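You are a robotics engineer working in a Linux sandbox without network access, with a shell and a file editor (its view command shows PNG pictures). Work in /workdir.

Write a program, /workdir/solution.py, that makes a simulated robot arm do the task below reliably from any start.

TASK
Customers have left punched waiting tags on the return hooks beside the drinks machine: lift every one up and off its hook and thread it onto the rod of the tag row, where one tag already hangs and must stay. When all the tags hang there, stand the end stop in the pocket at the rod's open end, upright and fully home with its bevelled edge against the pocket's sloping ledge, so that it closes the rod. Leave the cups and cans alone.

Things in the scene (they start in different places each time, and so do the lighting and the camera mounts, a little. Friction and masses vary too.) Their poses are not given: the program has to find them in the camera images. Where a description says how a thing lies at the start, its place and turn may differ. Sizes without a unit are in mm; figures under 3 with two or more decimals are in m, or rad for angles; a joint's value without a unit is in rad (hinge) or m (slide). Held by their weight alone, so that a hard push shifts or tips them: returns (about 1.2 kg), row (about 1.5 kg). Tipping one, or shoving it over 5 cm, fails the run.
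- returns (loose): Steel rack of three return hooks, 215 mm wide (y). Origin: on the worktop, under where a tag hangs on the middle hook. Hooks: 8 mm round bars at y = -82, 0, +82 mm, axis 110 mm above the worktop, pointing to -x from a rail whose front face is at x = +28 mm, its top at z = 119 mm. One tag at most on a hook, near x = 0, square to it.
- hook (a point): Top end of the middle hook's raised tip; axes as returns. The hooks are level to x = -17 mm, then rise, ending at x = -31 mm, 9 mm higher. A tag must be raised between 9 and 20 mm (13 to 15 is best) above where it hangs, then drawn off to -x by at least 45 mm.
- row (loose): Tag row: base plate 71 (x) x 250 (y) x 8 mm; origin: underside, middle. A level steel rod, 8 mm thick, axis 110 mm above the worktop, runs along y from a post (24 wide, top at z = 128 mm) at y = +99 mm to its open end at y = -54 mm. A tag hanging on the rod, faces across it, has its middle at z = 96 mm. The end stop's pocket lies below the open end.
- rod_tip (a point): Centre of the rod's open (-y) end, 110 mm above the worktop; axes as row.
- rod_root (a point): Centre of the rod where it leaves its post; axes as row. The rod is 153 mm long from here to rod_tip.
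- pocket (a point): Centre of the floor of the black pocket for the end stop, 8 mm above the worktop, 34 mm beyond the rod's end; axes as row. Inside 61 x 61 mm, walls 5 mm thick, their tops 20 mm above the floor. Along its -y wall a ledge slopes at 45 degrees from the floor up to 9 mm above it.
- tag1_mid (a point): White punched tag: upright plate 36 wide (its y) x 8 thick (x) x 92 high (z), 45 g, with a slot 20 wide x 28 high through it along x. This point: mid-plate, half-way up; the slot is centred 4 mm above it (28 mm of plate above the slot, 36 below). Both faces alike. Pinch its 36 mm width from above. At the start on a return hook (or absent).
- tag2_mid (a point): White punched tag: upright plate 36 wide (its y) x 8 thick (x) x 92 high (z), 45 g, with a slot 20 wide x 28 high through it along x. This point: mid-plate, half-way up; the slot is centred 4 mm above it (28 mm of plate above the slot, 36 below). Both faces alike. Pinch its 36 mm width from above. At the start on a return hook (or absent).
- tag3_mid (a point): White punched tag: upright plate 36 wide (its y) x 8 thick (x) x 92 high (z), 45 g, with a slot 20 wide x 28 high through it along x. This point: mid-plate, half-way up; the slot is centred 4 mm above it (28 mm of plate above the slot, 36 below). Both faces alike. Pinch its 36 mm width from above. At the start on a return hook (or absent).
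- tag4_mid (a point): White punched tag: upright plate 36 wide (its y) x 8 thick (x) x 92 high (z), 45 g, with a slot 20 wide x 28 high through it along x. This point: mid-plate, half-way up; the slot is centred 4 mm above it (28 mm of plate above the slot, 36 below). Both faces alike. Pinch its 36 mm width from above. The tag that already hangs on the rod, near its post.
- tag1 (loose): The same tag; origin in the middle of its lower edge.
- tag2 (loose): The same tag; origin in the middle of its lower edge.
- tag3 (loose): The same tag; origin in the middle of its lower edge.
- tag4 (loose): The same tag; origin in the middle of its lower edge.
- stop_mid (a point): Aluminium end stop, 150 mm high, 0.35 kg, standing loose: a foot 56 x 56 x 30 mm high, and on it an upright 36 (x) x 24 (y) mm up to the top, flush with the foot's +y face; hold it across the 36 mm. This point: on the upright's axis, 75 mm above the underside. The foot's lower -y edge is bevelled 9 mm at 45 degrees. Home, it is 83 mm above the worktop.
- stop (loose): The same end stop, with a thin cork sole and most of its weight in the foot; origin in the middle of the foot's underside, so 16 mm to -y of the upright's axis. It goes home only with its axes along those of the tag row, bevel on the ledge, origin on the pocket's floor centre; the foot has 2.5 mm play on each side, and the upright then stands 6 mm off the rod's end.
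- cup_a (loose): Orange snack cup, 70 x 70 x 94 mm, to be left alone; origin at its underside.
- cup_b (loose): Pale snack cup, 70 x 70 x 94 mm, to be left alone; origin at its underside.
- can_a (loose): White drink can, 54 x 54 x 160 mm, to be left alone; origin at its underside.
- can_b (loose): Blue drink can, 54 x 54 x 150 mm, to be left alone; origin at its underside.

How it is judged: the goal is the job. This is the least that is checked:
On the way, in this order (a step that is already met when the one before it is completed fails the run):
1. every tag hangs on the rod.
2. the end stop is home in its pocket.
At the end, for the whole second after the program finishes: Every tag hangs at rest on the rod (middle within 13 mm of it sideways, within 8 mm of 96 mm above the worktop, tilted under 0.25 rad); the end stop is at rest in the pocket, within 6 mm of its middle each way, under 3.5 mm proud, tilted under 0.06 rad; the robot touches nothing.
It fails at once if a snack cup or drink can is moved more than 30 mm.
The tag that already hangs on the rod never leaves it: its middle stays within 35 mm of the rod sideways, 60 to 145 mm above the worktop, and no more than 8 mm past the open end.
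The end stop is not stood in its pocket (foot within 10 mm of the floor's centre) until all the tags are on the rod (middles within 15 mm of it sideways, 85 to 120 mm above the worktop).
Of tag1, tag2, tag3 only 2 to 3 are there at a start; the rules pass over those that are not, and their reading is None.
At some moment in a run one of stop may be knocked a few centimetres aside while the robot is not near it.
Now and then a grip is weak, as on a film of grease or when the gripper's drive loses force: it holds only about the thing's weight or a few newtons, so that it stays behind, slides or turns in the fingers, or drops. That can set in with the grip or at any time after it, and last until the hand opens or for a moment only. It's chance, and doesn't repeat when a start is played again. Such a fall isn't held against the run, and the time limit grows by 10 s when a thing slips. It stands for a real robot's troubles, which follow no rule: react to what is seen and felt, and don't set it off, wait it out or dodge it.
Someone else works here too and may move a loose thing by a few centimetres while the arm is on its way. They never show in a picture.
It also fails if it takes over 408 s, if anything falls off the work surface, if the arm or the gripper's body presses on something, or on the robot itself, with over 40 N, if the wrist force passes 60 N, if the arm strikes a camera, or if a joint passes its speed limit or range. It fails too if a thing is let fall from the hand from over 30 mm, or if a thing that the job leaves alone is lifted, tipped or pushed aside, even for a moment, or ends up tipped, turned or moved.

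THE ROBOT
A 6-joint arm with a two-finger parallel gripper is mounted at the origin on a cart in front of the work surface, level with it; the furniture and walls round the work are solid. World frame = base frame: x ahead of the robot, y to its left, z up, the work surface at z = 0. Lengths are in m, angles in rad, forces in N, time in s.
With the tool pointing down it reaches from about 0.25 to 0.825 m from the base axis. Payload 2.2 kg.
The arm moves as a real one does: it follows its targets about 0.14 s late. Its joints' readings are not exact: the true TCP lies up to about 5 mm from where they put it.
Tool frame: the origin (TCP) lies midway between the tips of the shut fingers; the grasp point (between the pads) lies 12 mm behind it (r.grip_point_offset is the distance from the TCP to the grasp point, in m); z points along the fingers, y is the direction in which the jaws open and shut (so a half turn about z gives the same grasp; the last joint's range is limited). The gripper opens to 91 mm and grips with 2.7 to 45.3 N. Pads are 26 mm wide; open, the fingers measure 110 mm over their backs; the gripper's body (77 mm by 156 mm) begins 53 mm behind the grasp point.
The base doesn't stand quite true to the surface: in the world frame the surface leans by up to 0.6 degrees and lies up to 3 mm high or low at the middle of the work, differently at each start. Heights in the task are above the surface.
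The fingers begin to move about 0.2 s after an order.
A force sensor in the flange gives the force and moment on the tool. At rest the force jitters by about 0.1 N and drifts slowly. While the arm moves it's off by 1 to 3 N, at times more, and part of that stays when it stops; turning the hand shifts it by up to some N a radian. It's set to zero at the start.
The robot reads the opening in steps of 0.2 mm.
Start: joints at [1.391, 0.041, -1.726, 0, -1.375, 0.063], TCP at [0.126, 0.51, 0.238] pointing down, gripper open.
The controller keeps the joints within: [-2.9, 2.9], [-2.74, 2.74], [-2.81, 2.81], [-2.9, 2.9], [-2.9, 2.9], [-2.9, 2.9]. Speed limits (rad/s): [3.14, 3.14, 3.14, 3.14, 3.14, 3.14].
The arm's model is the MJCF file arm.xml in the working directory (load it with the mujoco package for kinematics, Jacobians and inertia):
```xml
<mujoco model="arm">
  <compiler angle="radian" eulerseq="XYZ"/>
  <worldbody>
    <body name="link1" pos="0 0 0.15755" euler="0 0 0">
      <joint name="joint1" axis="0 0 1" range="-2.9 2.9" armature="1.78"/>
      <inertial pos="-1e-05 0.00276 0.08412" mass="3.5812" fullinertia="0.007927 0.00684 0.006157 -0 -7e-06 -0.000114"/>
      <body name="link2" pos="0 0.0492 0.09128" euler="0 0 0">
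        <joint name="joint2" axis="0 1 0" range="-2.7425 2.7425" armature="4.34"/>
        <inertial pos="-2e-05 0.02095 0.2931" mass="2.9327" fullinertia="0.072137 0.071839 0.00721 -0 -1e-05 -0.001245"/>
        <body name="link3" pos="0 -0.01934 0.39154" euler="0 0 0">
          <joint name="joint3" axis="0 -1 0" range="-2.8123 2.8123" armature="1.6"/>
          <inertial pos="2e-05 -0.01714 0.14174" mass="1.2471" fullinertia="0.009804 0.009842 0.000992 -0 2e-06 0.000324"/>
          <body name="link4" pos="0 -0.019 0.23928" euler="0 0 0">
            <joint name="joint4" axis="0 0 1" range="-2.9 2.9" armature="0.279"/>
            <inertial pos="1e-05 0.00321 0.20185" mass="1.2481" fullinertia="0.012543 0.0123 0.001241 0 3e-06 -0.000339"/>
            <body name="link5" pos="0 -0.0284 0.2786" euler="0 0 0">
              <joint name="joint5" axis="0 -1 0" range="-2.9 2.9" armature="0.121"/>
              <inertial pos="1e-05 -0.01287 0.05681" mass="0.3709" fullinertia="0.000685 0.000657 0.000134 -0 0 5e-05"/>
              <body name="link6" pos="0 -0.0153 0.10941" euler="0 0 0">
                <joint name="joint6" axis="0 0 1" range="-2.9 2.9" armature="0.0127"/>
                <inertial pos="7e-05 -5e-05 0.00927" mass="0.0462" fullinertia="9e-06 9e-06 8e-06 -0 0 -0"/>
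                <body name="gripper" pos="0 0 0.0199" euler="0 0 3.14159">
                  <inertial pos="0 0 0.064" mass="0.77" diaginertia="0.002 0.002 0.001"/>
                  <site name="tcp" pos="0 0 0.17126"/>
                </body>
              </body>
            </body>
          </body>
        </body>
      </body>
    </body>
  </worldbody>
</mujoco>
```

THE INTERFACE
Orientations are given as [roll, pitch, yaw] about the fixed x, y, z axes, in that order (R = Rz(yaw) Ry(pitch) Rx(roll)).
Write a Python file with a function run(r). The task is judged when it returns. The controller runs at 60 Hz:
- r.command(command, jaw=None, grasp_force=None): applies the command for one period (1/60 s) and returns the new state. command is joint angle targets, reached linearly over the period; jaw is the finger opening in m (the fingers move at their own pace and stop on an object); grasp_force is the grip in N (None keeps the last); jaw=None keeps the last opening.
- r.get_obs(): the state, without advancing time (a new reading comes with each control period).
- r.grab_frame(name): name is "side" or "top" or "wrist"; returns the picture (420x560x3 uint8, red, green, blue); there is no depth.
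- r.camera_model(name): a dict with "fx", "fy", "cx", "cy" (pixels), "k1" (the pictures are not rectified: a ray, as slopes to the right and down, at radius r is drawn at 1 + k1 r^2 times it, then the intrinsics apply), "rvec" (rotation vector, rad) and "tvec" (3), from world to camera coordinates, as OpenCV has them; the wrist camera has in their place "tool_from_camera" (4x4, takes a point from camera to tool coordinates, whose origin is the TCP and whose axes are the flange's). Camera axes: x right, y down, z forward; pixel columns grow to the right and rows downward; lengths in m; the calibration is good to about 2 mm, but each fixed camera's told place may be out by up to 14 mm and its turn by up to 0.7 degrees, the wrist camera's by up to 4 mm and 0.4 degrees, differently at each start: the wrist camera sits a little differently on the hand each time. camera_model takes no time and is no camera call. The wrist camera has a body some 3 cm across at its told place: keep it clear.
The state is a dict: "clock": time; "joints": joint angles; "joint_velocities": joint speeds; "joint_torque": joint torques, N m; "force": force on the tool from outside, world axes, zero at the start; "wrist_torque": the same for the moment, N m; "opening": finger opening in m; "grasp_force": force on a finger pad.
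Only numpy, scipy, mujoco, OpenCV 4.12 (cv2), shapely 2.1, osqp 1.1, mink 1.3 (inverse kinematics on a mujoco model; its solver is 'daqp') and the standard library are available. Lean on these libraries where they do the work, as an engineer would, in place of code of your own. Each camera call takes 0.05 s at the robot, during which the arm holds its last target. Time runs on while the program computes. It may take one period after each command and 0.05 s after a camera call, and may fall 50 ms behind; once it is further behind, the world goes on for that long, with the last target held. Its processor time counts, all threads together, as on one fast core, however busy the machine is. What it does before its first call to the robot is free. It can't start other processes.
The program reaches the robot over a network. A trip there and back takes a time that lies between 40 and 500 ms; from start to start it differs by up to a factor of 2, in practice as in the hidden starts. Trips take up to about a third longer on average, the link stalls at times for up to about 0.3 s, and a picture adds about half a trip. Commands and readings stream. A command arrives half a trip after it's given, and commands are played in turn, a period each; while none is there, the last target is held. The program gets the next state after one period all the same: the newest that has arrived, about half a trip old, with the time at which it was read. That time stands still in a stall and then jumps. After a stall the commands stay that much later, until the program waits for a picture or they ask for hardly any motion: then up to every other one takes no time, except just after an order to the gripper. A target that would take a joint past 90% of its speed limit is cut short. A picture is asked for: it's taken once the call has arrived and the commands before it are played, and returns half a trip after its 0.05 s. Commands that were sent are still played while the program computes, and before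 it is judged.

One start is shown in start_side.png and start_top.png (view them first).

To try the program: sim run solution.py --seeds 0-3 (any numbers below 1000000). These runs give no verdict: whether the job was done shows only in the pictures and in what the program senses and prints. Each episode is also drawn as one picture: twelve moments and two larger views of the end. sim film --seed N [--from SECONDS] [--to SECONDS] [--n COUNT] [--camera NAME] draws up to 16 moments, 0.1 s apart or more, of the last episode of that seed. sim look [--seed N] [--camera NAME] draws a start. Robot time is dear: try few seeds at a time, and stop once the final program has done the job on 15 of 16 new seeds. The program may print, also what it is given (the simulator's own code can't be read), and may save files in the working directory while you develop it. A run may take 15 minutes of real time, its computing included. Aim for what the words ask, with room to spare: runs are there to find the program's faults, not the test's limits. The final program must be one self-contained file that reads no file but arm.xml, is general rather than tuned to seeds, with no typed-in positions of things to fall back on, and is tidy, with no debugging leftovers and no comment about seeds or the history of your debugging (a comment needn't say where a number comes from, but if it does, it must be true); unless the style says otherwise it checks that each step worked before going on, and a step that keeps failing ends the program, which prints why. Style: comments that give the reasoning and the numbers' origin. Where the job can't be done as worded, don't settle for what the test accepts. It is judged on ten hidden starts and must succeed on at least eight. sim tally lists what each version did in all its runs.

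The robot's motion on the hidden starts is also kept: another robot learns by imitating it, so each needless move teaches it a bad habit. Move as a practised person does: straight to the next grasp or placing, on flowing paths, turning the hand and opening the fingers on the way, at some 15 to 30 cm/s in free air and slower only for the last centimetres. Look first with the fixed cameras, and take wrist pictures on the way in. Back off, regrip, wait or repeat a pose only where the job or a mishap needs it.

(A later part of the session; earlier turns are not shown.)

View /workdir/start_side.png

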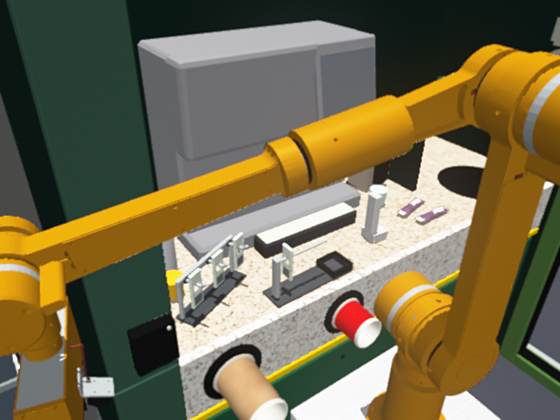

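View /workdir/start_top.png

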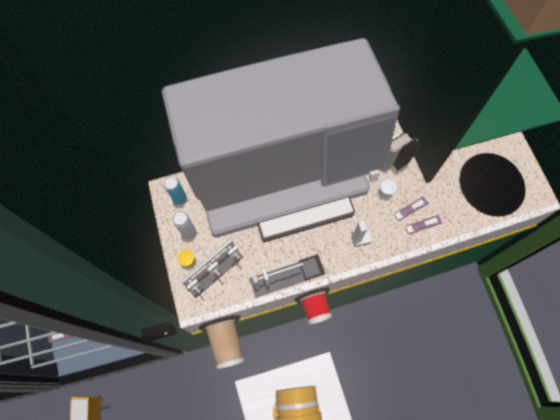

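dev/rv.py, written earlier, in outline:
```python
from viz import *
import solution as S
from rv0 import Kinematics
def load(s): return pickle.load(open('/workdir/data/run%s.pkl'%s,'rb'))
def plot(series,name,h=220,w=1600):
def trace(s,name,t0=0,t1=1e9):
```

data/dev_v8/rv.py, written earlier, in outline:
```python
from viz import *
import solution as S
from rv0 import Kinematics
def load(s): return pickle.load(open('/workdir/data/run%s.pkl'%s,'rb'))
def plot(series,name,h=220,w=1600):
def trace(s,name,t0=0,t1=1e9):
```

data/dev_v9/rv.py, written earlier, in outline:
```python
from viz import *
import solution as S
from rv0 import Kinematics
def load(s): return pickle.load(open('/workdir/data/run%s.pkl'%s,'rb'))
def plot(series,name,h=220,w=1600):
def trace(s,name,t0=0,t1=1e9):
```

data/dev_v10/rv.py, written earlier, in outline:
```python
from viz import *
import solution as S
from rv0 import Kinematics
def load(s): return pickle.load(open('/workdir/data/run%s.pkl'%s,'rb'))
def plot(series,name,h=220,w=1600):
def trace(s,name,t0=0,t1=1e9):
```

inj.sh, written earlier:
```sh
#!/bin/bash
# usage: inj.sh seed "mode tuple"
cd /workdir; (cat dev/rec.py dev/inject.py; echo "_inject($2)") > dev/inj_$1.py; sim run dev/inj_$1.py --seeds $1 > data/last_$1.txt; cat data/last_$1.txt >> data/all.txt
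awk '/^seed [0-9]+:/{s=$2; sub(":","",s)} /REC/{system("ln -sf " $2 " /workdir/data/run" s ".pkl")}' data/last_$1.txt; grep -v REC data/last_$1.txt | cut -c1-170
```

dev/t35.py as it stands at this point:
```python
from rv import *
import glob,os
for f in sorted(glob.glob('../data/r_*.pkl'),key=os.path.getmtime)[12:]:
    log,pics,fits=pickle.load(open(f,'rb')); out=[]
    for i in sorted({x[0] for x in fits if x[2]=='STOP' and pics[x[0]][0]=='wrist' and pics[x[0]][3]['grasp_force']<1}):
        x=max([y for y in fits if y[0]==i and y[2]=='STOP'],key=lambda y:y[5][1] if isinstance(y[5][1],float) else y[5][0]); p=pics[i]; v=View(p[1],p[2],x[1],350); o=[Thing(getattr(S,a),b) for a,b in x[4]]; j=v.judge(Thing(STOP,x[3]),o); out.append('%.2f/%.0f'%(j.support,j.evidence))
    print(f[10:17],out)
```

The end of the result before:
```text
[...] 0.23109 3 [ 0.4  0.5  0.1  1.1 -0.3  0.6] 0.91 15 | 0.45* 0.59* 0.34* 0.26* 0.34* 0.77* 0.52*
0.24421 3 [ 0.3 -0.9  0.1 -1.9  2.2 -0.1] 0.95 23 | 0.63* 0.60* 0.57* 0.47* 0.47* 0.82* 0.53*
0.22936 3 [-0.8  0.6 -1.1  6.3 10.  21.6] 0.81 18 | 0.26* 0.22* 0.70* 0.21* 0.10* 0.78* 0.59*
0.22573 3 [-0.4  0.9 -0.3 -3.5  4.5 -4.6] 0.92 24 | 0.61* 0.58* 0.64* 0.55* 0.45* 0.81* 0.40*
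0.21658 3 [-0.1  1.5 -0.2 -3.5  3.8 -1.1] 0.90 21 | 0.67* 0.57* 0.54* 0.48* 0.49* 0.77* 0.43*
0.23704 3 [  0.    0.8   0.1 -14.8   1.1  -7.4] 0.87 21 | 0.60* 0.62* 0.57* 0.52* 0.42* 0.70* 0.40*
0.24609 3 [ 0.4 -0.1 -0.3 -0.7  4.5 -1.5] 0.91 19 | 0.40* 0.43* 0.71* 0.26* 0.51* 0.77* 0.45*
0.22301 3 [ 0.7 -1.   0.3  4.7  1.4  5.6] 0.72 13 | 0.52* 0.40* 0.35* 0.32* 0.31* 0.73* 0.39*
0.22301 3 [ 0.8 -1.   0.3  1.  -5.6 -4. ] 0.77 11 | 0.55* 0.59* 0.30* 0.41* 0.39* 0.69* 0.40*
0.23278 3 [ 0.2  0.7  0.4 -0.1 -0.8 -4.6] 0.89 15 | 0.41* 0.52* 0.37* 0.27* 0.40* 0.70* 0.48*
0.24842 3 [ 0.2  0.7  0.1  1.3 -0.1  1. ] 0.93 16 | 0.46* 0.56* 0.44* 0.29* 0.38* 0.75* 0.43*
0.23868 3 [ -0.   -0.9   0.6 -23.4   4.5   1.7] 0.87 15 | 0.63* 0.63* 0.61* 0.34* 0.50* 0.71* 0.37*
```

```bash
cd /workdir/dev && cat >> inject.py <<'E'
    if mode[0]=='weak':
        Job.thread=thread; step=Arm.step; n={}
        def st(a,q,jaw=None,force=None):
            if a.held:
                k=a.held.shape; n[k]=n.get(k,0)+1
                if n[k]==6: jaw=.0375
                if n[k]==20 and jaw is None: jaw=0.
            step(a,q,jaw,force)
        Arm.step=st
E
./inj.sh 320 "('weak',)" | grep -v "hung\|hook"; python -c "
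from rv import *
trace(320,'../pics/a.png')"
```

View /workdir/pics/a.png

```text
seed 320: ran (53.37 s, 1.75 s of it while the program computed)
  peaks (forces smoothed over 0.04 s; joint_speed as a share of its limit): {'wrist_N': 4.29, 'joint_speed': 0.48}
  printed:
    5.5 rack [ 466.1 -216.6    3.6   -2.1    6.8 -210.4] 0.8
    5.5 grasp [ 445.1 -295.8  109.8   -2.1    6.8 -210.4] 0.058
    10.3   held [ -0.7  -0.3 -18.3  -4.6   3.3 -20.5] 0.74 15.0 0.0358 [-0.   0.   0.2]
    10.3 row [447.3  50.2   1.9  -1.6  -3.4 135.3] 0.87
    12.5   held [ 0.1 -0.   0.3 -0.1 -1.  -0.5] 0.68 15.0 0.0358 [0.5 0.1 0.8]
    12.5 row [446.5  49.7   2.6  -2.6  -3.2 130. ] 0.73
    12.5   rod in tag [-0.5  0.7 -5.1  0.4  2.6 -4.2] slant 0
    12.5   error -0.7 1.2
    15.4 rack [ 455.6 -219.7    3.6   -0.2    6.5 -378.4] 0.78
    15.4 grasp [ 456.2 -219.8  109.6   -0.2    6.5 -378.4] 0.058
    20.2   held [-0.3  0.1 -1.5  0.5 -4.3 -3.2] 0.81 15.0 0.0358 [ 0.2  0.  -0.3]
    20.2 row [447.3  49.    1.3  -4.1  -4.6 131.8] 0.9
    22.4   held [-0.1 -0.   0.  -0.   0.3 -0. ] 0.78 15.0 0.0358 [ 0.   0.2 -0.2]
    22.4 row [446.4  49.5   2.4  -4.9  -4.6 130. ] 0.65
    22.4   rod in tag [ 0.8  0.9 -4.3  0.4  0.4 -1.5] slant 0
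    22.4   error -0.8 0.4
    25.4 rack [ 456.1 -218.9    3.3    1.9    6.9 -380.1] 0.82
    25.4 grasp [ 492.6 -145.4  109.3    1.9    6.9 -380.1] 0.058
    30.0   held [-0.7  0.1 -1.3  0.6 -5.5  3.2] 0.81 15.0 0.0358 [ 0.2  0.1 -0.7]
    30.0 row [447.1  47.8   1.2  -5.5  -5.6 130.9] 0.89
    32.0   held [-0.1 -0.   0.1 -0.  -0.5  0.2] 0.75 15.0 0.0358 [ 0.2 -0.  -0.1]
    32.0 row [446.4  48.7   1.2  -5.3  -5.1 129.3] 0.91
    32.0   rod in tag [ 1.2  0.6 -5.7  0.9 -0.1 -1.8] slant 0
    32.0   error -0.6 1.5
    33.7 row [446.6  48.2   1.5  -5.9  -4.4 128.6] 0.79
    36.6 stop [ 417.6 -417.3    3.6    0.     0.  1492.6] [ 418.2 -416.9    0.2    5.3    9.8 1430.6] 0.87 19.6
    36.6 grasp [ 403.4 -414.4  105.3   -2.9    9.8 -140.2] 0.066
    While trying to stand the end stop in its pocket: the fingers lost what they held
    41.2 stop [ 419.2 -416.3    3.3    0.     0.  1431.5] [ 412.5 -413.1   -1.6   19.1   25.8 1462.4] 0.83 18.5
    42.2 grasp [ 399.7 -411.1  103.9   -4.3   29.  -108.2] 0.066
    47.0   held [ -0.3  -2.4   3.  -12.3   1.2  -2.2] 0.91 25.0 0.036 [ 0.8  3.1 -2.7]
    47.0 row [444.8  52.    1.8   0.8   0.1 131.2] 0.74
    48.8   held [-0.  -0.5  0.2 -3.4  0.  -0.2] 0.96 25.0 0.036 [ 1.   3.6 -3. ]
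    48.8 row [445.1  51.4   2.2   0.6   0.1 130.3] 0.74
    48.8   stop in pocket [ 0.1 -0.9 27.9 -3.1 -0.2  0.6]
    50.2   held [-0.  -0.1  0.1 -0.7  0.  -0.2] 0.96 25.0 0.036 [ 1.2  3.5 -2.5]
    50.2 row [445.1  51.4   2.2   0.7   0.1 129.8] 0.82
    50.2   stop in pocket [ 0.1 -0.1  1.2 -0.7  0.1  0.1]
    51.9 row [445.   50.9   2.1   0.9   0.  130.6] 0.82
    51.9 seated 0.87
    51.9   stop at rest [-0.1  3.3 -1.3 15.3  1.3 -4. ]
    Done: 4 tags hang on the rod, tilted by at most 0.05 rad; the end stop is -1.3 mm proud and tilted by 0.015 rad.
seed 320 drawn, picture: /workdir/pics/film_62_320.png
1 run
```

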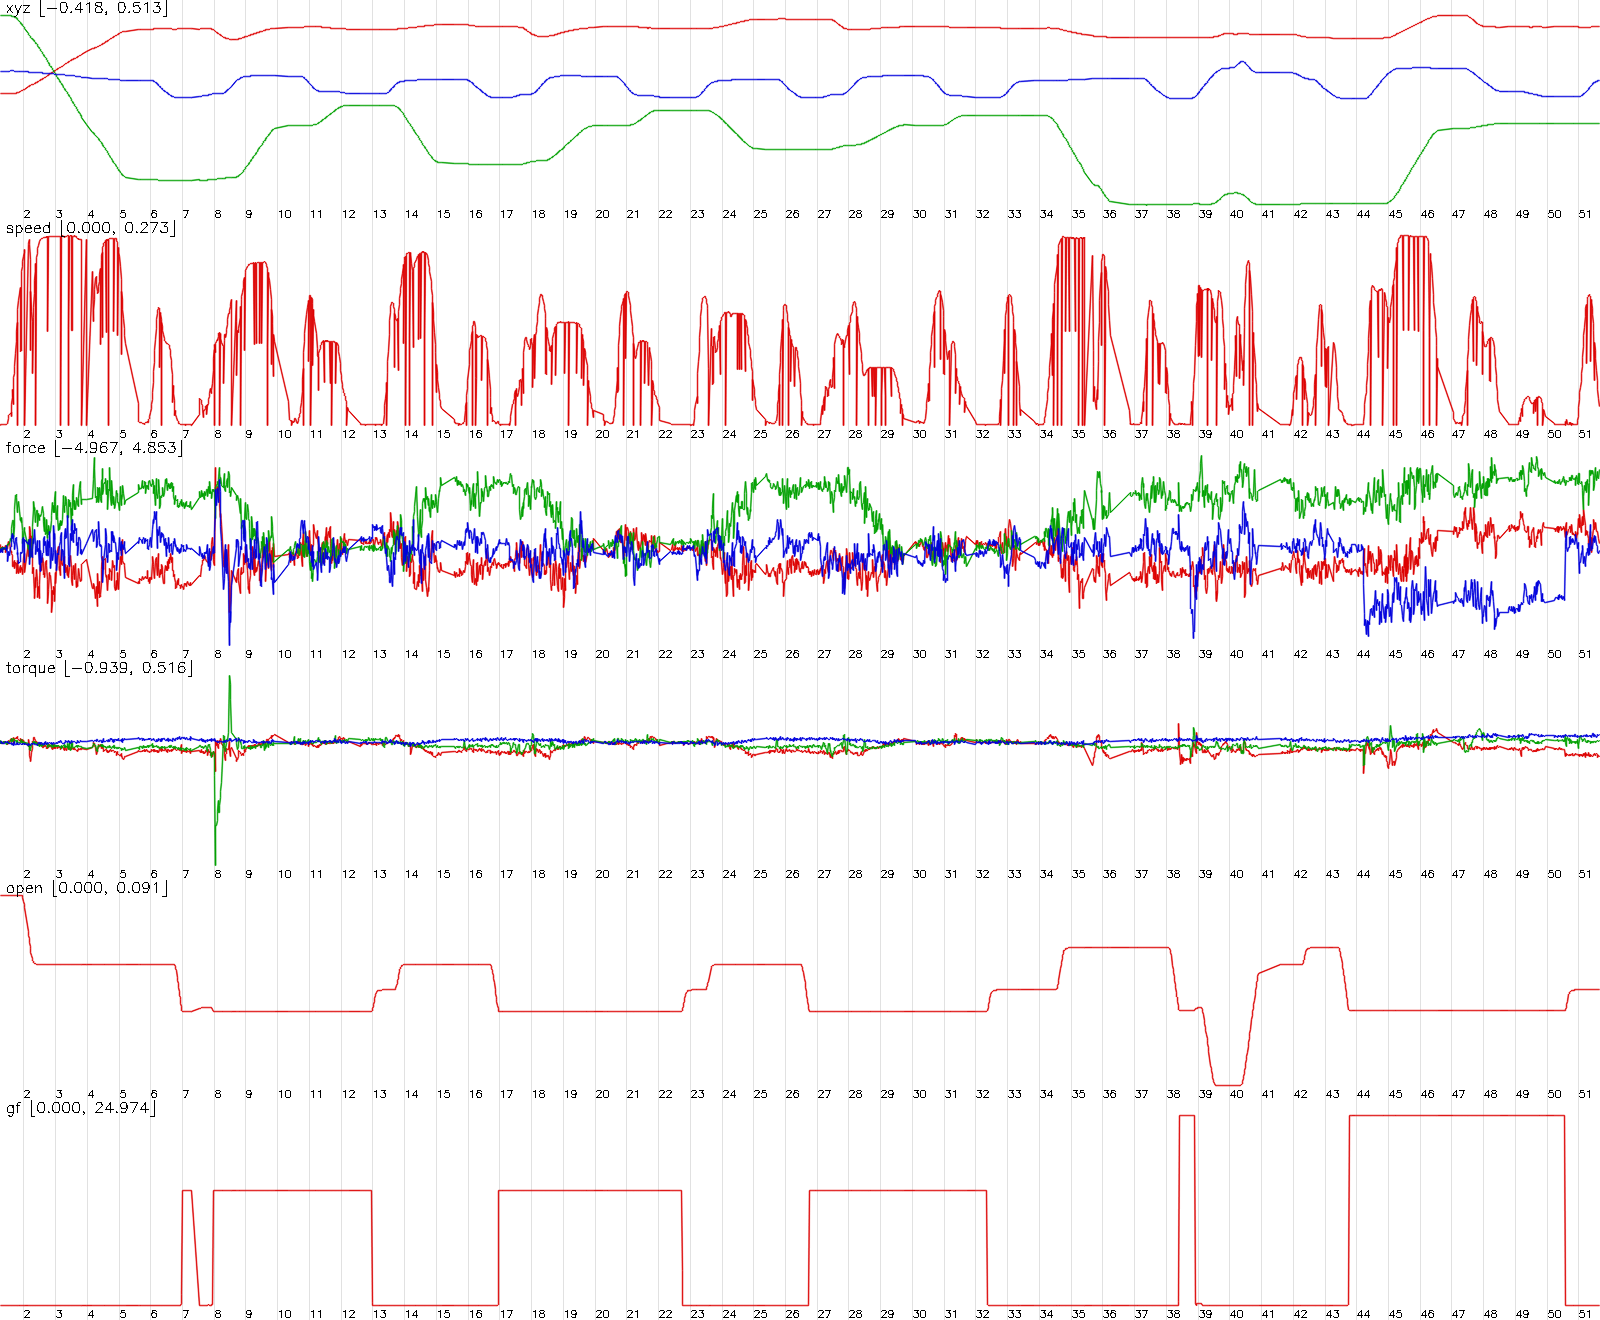

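```bash
cd /workdir/dev && cat >> inject.py <<'E'
    if mode[0]=='weak2':
        Job.thread=thread; step=Arm.step; n={}
        def st(a,q,jaw=None,force=None):
            k=a.held and a.held.shape
            if k:
                n[k]=n.get(k,0)+1
                if n[k]==1: jaw=.0375
                if n[k]==(16 if k is TAG else 8) and jaw is None: jaw=0.
            step(a,q,jaw,force)
            if k and (17 if k is TAG else 9)<n[k]<40: a.state=dict(a.state,grasp_force=2.)
        Arm.step=st
E
./inj.sh 321 "('weak2',)" | grep -v "hung\|hook" | head -20;  tail -5 ../data/last_321.txt; grep While ../data/last_321.txt; python -c "
from rv import *
trace(321,'../pics/a.png')"
```

View /workdir/pics/a.png

```text
seed 321: ran (51.52 s, 1.82 s of it while the program computed)
  peaks (forces smoothed over 0.04 s; joint_speed as a share of its limit): {'wrist_N': 10.75, 'joint_speed': 0.7}; upsets: ['stop knocked at 20.8 s']
  printed:
    5.7 rack [ 468.7 -268.1    5.    -0.4   -8.9  236.5] 0.71
    5.7 grasp [ 492.  -346.7  111.2   -0.4   -8.9  236.5] 0.058
    While trying to move a tag to the rod: the grip was weak
    10.1 rack [ 468.  -267.8    4.9    0.7   -8.9  234.9] 0.76
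    10.1 grasp [ 492.2 -346.3  107.9    0.7   -8.9  234.9] 0.058
    15.9   held [ -1.3   0.5  -2.1   2.5 -12.1   2.7] 0.67 15.0 0.036 [ 0.6 -0.1 -0.8]
    15.9 row [ 449.6   76.7    3.7    2.6  -10.4 -122.7] 0.87
    18.4   held [ 0.1 -0.1  0.3  0.2  3.8 -0.1] 0.7 15.0 0.036 [-0.4  0.8  0.3]
    18.4 row [ 450.7   77.     4.1    6.3  -10.  -124.1] 0.65
    18.4   rod in tag [-0.1 -0.2 -6.2  2.1 -6.9 -1. ] slant 0
    18.4   error 1.1 1.3
    21.9 rack [ 468.7 -267.5    5.     1.1  -10.1  235.3] 0.77
    21.9 grasp [ 467.  -267.8  111.     1.1  -10.1  235.3] 0.058
    26.7   held [-0.8 -0.1 -1.2 -0.3 -3.8 -1.4] 0.79 15.0 0.0358 [ 0.6  0.2 -0.4]
    26.7 row [ 448.3   76.6    2.8    6.7   -9.  -123.7] 0.87
    29.1   held [-0.1  0.   0.  -0.   0.2  0.1] 0.85 15.0 0.0358 [0.4 1.  5.6]
    29.1 row [ 450.5   76.6    4.3    7.4   -9.5 -124.5] 0.63
    50.1   stop at rest [ 0.   3.3 -1.2 13.2 -1.2 -4.1]
    Done: 3 tags hang on the rod, tilted by at most 0.08 rad; the end stop is -1.2 mm proud and tilted by 0.013 rad.
    REC /workdir/data/r_0.20748_224352.pkl
seed 321 drawn, picture: /workdir/pics/film_63_321.png
1 run
    While trying to move a tag to the rod: the grip was weak
    While trying to stand the end stop in its pocket: the grip was weak
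```

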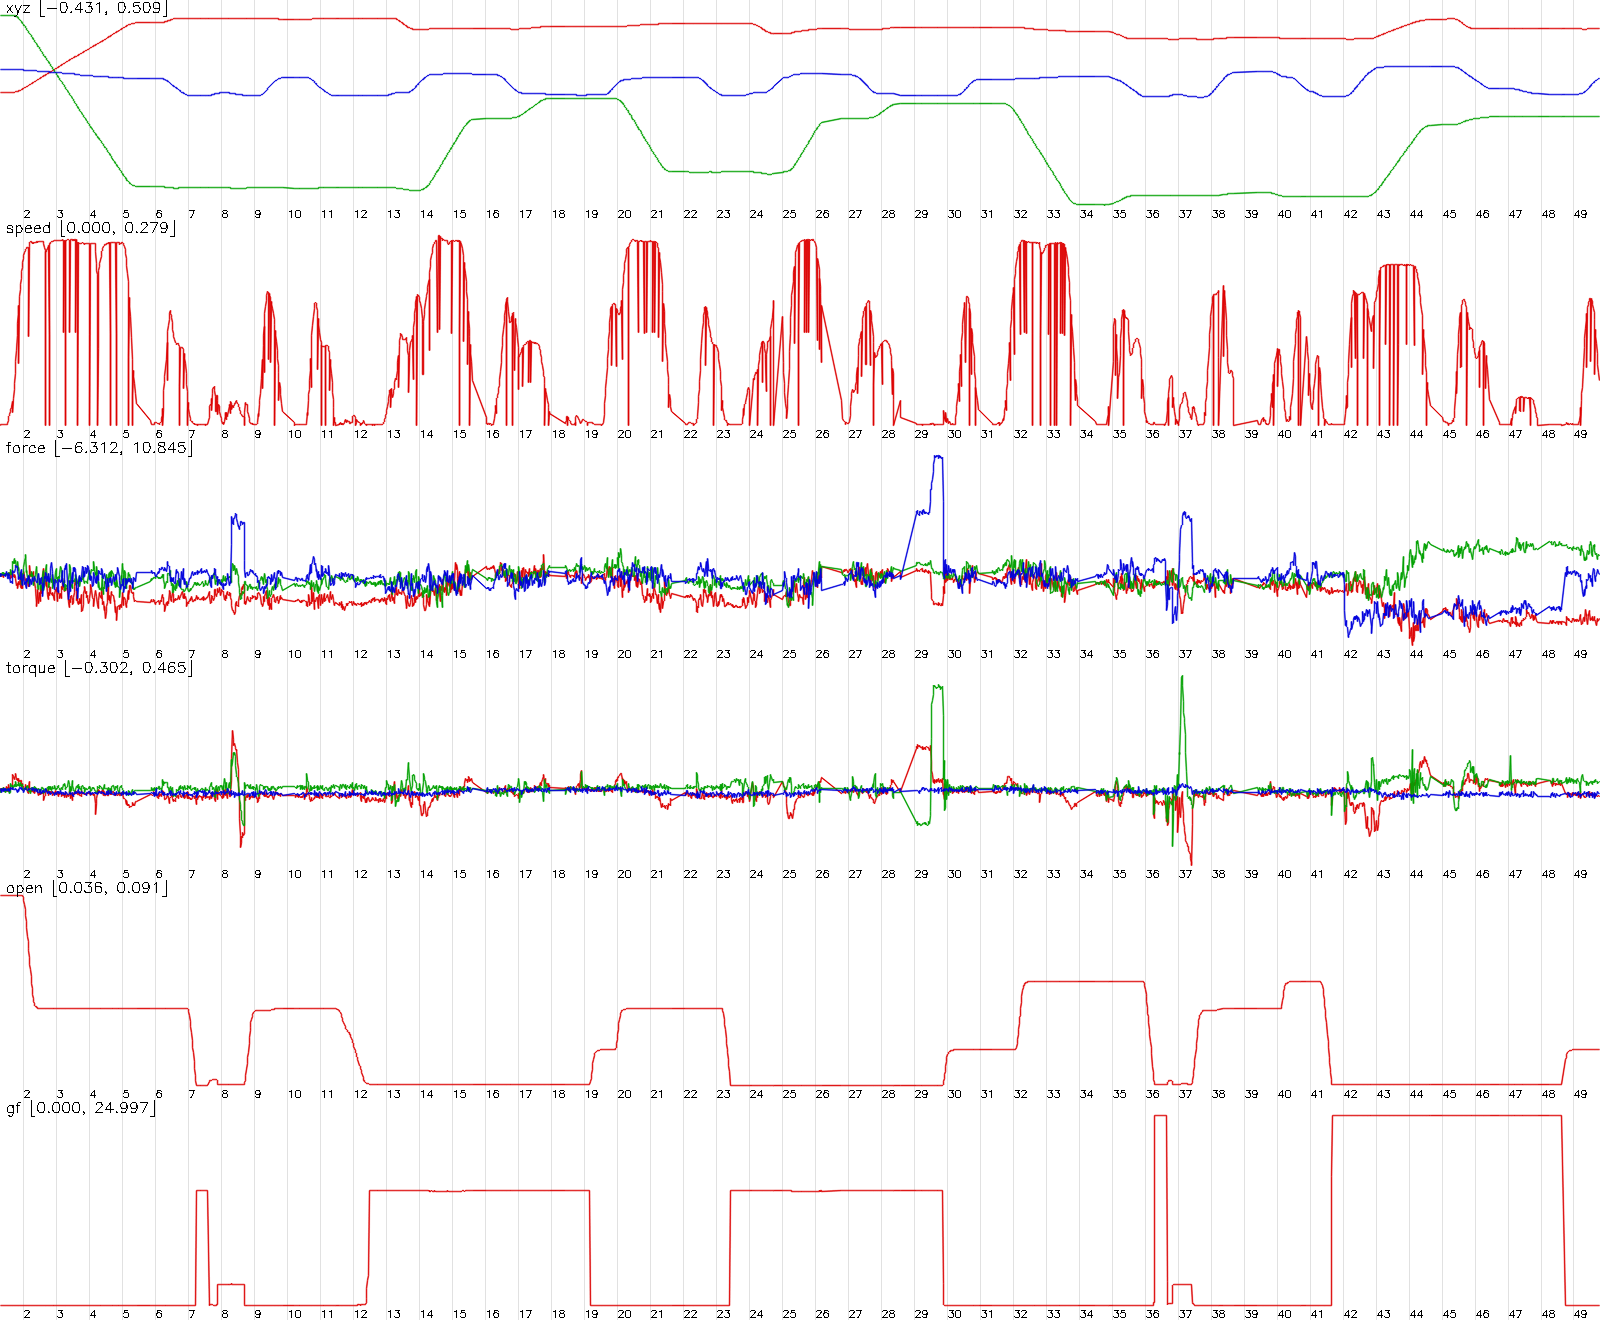

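```bash
cd /workdir/dev && sed -n 1,60p ../data/last_321.txt | cut -c1-150; cat > t46.py <<'E'
from rv import *
import glob,os
# vertical force just before each release of a tag, against the value 2 s earlier
out=[]
for f in sorted(glob.glob('../data/r_*.pkl'),key=os.path.getmtime)[8:]:
    log=pickle.load(open(f,'rb'))[0]; g=np.array([l[2]['grasp_force'] for l in log]); F=np.array([l[2]['force'] for l in log])
    for k in np.flatnonzero((g[:-1]>14)&(g[:-1]<16)&(g[1:]<5)): out.append(round(np.median(F[k-6:k,2])-np.median(F[k-110:k-70,2]),1))
print(np.sort(out))
E
python t46.py
```

```text
seed 321: ran (51.52 s, 1.82 s of it while the program computed)
  peaks (forces smoothed over 0.04 s; joint_speed as a share of its limit): {'wrist_N': 10.75, 'joint_speed': 0.7}; upsets: ['stop knocked at 20.8 s']
  printed:
    5.7 rack [ 468.7 -268.1    5.    -0.4   -8.9  236.5] 0.71
    5.7   hook -82 [ 5.1 -0.  -0.5 -0.3  1.6  2.5] 0.75
    5.7   hook 0 [-0.5 -0.  -0.2  2.8 -1.5  7.5] 0.82
    5.7 grasp [ 492.  -346.7  111.2   -0.4   -8.9  236.5] 0.058
    While trying to move a tag to the rod: the grip was weak
    10.1 rack [ 468.  -267.8    4.9    0.7   -8.9  234.9] 0.76
    10.1   hook -82 [ 6.3 -2.1 -0.7 75.9 -1.6  0. ] 0.72
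    10.1   hook 0 [-0.3 -0.1 -0.3 -0.8 -4.2  5.4] 0.79
    10.1 grasp [ 492.2 -346.3  107.9    0.7   -8.9  234.9] 0.058
    15.9   held [ -1.3   0.5  -2.1   2.5 -12.1   2.7] 0.67 15.0 0.036 [ 0.6 -0.1 -0.8]
    15.9 row [ 449.6   76.7    3.7    2.6  -10.4 -122.7] 0.87
    15.9   hung 0 [  71.     6.1   -1.6 -275.    -0.     0. ] 0.0
    18.4   held [ 0.1 -0.1  0.3  0.2  3.8 -0.1] 0.7 15.0 0.036 [-0.4  0.8  0.3]
    18.4 row [ 450.7   77.     4.1    6.3  -10.  -124.1] 0.65
    18.4   rod in tag [-0.1 -0.2 -6.2  2.1 -6.9 -1. ] slant 0
    18.4   error 1.1 1.3
    21.9 rack [ 468.7 -267.5    5.     1.1  -10.1  235.3] 0.77
    21.9   hook -82 [  0.5  -2.9  -0.3 115.9   9.6 -14.5] 0.21
    21.9   hook 0 [-0.6  0.1 -0.7 -2.1  0.1  9.6] 0.74
    21.9   hook 82 [ -18.     3.5   -0.3 -104.4    8.2   28.5] 0.12
    21.9 grasp [ 467.  -267.8  111.     1.1  -10.1  235.3] 0.058
    26.7   held [-0.8 -0.1 -1.2 -0.3 -3.8 -1.4] 0.79 15.0 0.0358 [ 0.6  0.2 -0.4]
    26.7 row [ 448.3   76.6    2.8    6.7   -9.  -123.7] 0.87
    26.7   hung 0 [  73.2    6.8   -2.1 -329.8   -2.5  -13.6] 0.38
    26.7   hung 1 [19.1 -0.5  0.   4.1 -1.1 -3. ] 0.6
    29.1   held [-0.1  0.   0.  -0.   0.2  0.1] 0.85 15.0 0.0358 [0.4 1.  5.6]
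    29.1 row [ 450.5   76.6    4.3    7.4   -9.5 -124.5] 0.63
    29.1   rod in tag [ 0.2 -1.5 -4.6  0.8 -0.7 -0.8] slant 0
    29.1   error 2.1 0.1
    31.2 row [ 450.7   77.2    5.1   11.1  -10.7 -125.2] 0.79
    31.2   hung 0 [ 77.7  -0.4  -0.1  -8.8 -15.5  -6.9] 0.82
    31.2   hung 1 [19.4 -0.3  0.2  8.3  0.5 -7.3] 0.68
    31.2   hung 2 [ -4.8   1.3   0.1 -80.5  -0.5  -4. ] 0.76
    34.2 stop [ 440.8 -420.1    5.    -0.    -0.  2373.6] [ 399.3 -371.    -0.6    8.1   -4.  2553.2] 0.86 22.3
    34.2 grasp [ 390.9 -384.8  104.4    6.7    2.2  982.4] 0.066
    While trying to stand the end stop in its pocket: the grip was weak
    39.0 stop [ 399.3 -371.     5.     0.     0.  2553.2] [ 398.2 -374.9    2.6   22.    -2.  2555.9] 0.82 19.1
    40.0 grasp [ 390.9 -388.9  107.7   13.3   11.   985.1] 0.066
    44.9   held [-0.3 -0.1  0.8 -9.1  1.8  0.8] 0.87 25.0 0.036 [-2.8  2.3 -3.1]
    44.9 row [ 450.5   77.6    4.3   -1.1   -4.1 -124.9] 0.75
    46.7   held [-0.  -0.4  0.1 -2.4  0.1 -0.3] 0.92 25.0 0.036 [-4.1  2.1 -3.3]
    46.7 row [ 450.3   76.8    4.7   -1.2   -4.1 -124.2] 0.7
    46.7   stop in pocket [ 0.1 -0.6 27.8 -2.2  0.1 -1.1]
    48.2   held [-0.  -0.   0.1  0.3  0.2 -0.7] 0.94 25.0 0.036 [-4.2  2.8 -2.9]
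    48.2 row [ 450.1   77.3    4.2   -1.    -4.2 -124.2] 0.82
    48.2   stop in pocket [ 0.2 -0.3  1.5  0.5  0.3 -1.1]
    50.1 row [ 449.8   76.2    4.2   -0.8   -5.8 -123.2] 0.83
    50.1 seated 0.78
    50.1   stop at rest [ 0.   3.3 -1.2 13.2 -1.2 -4.1]
    Done: 3 tags hang on the rod, tilted by at most 0.08 rad; the end stop is -1.2 mm proud and tilted by 0.013 rad.
    REC /workdir/data/r_0.20748_224352.pkl
seed 321 drawn, picture: /workdir/pics/film_63_321.png
1 run
[-0.5 -0.4 -0.4 -0.4 -0.4 -0.4 -0.3 -0.3 -0.2 -0.2 -0.2 -0.1 -0.1 -0.1 -0.1 -0.1  0.   0.  -0.   0.   0.   0.1  0.1  0.1  0.1  0.1  0.1  0.1  0.2  0.2  0.3  0.3  0.3  0.4  0.4  0.4  0.5  0.5  0.5
  0.5  0.6  0.6  0.6  0.7  0.7  0.8  0.9  1.5  1.6  3.2  3.2  3.2  3.5  5.7  9.2 11.4 12.5]
```

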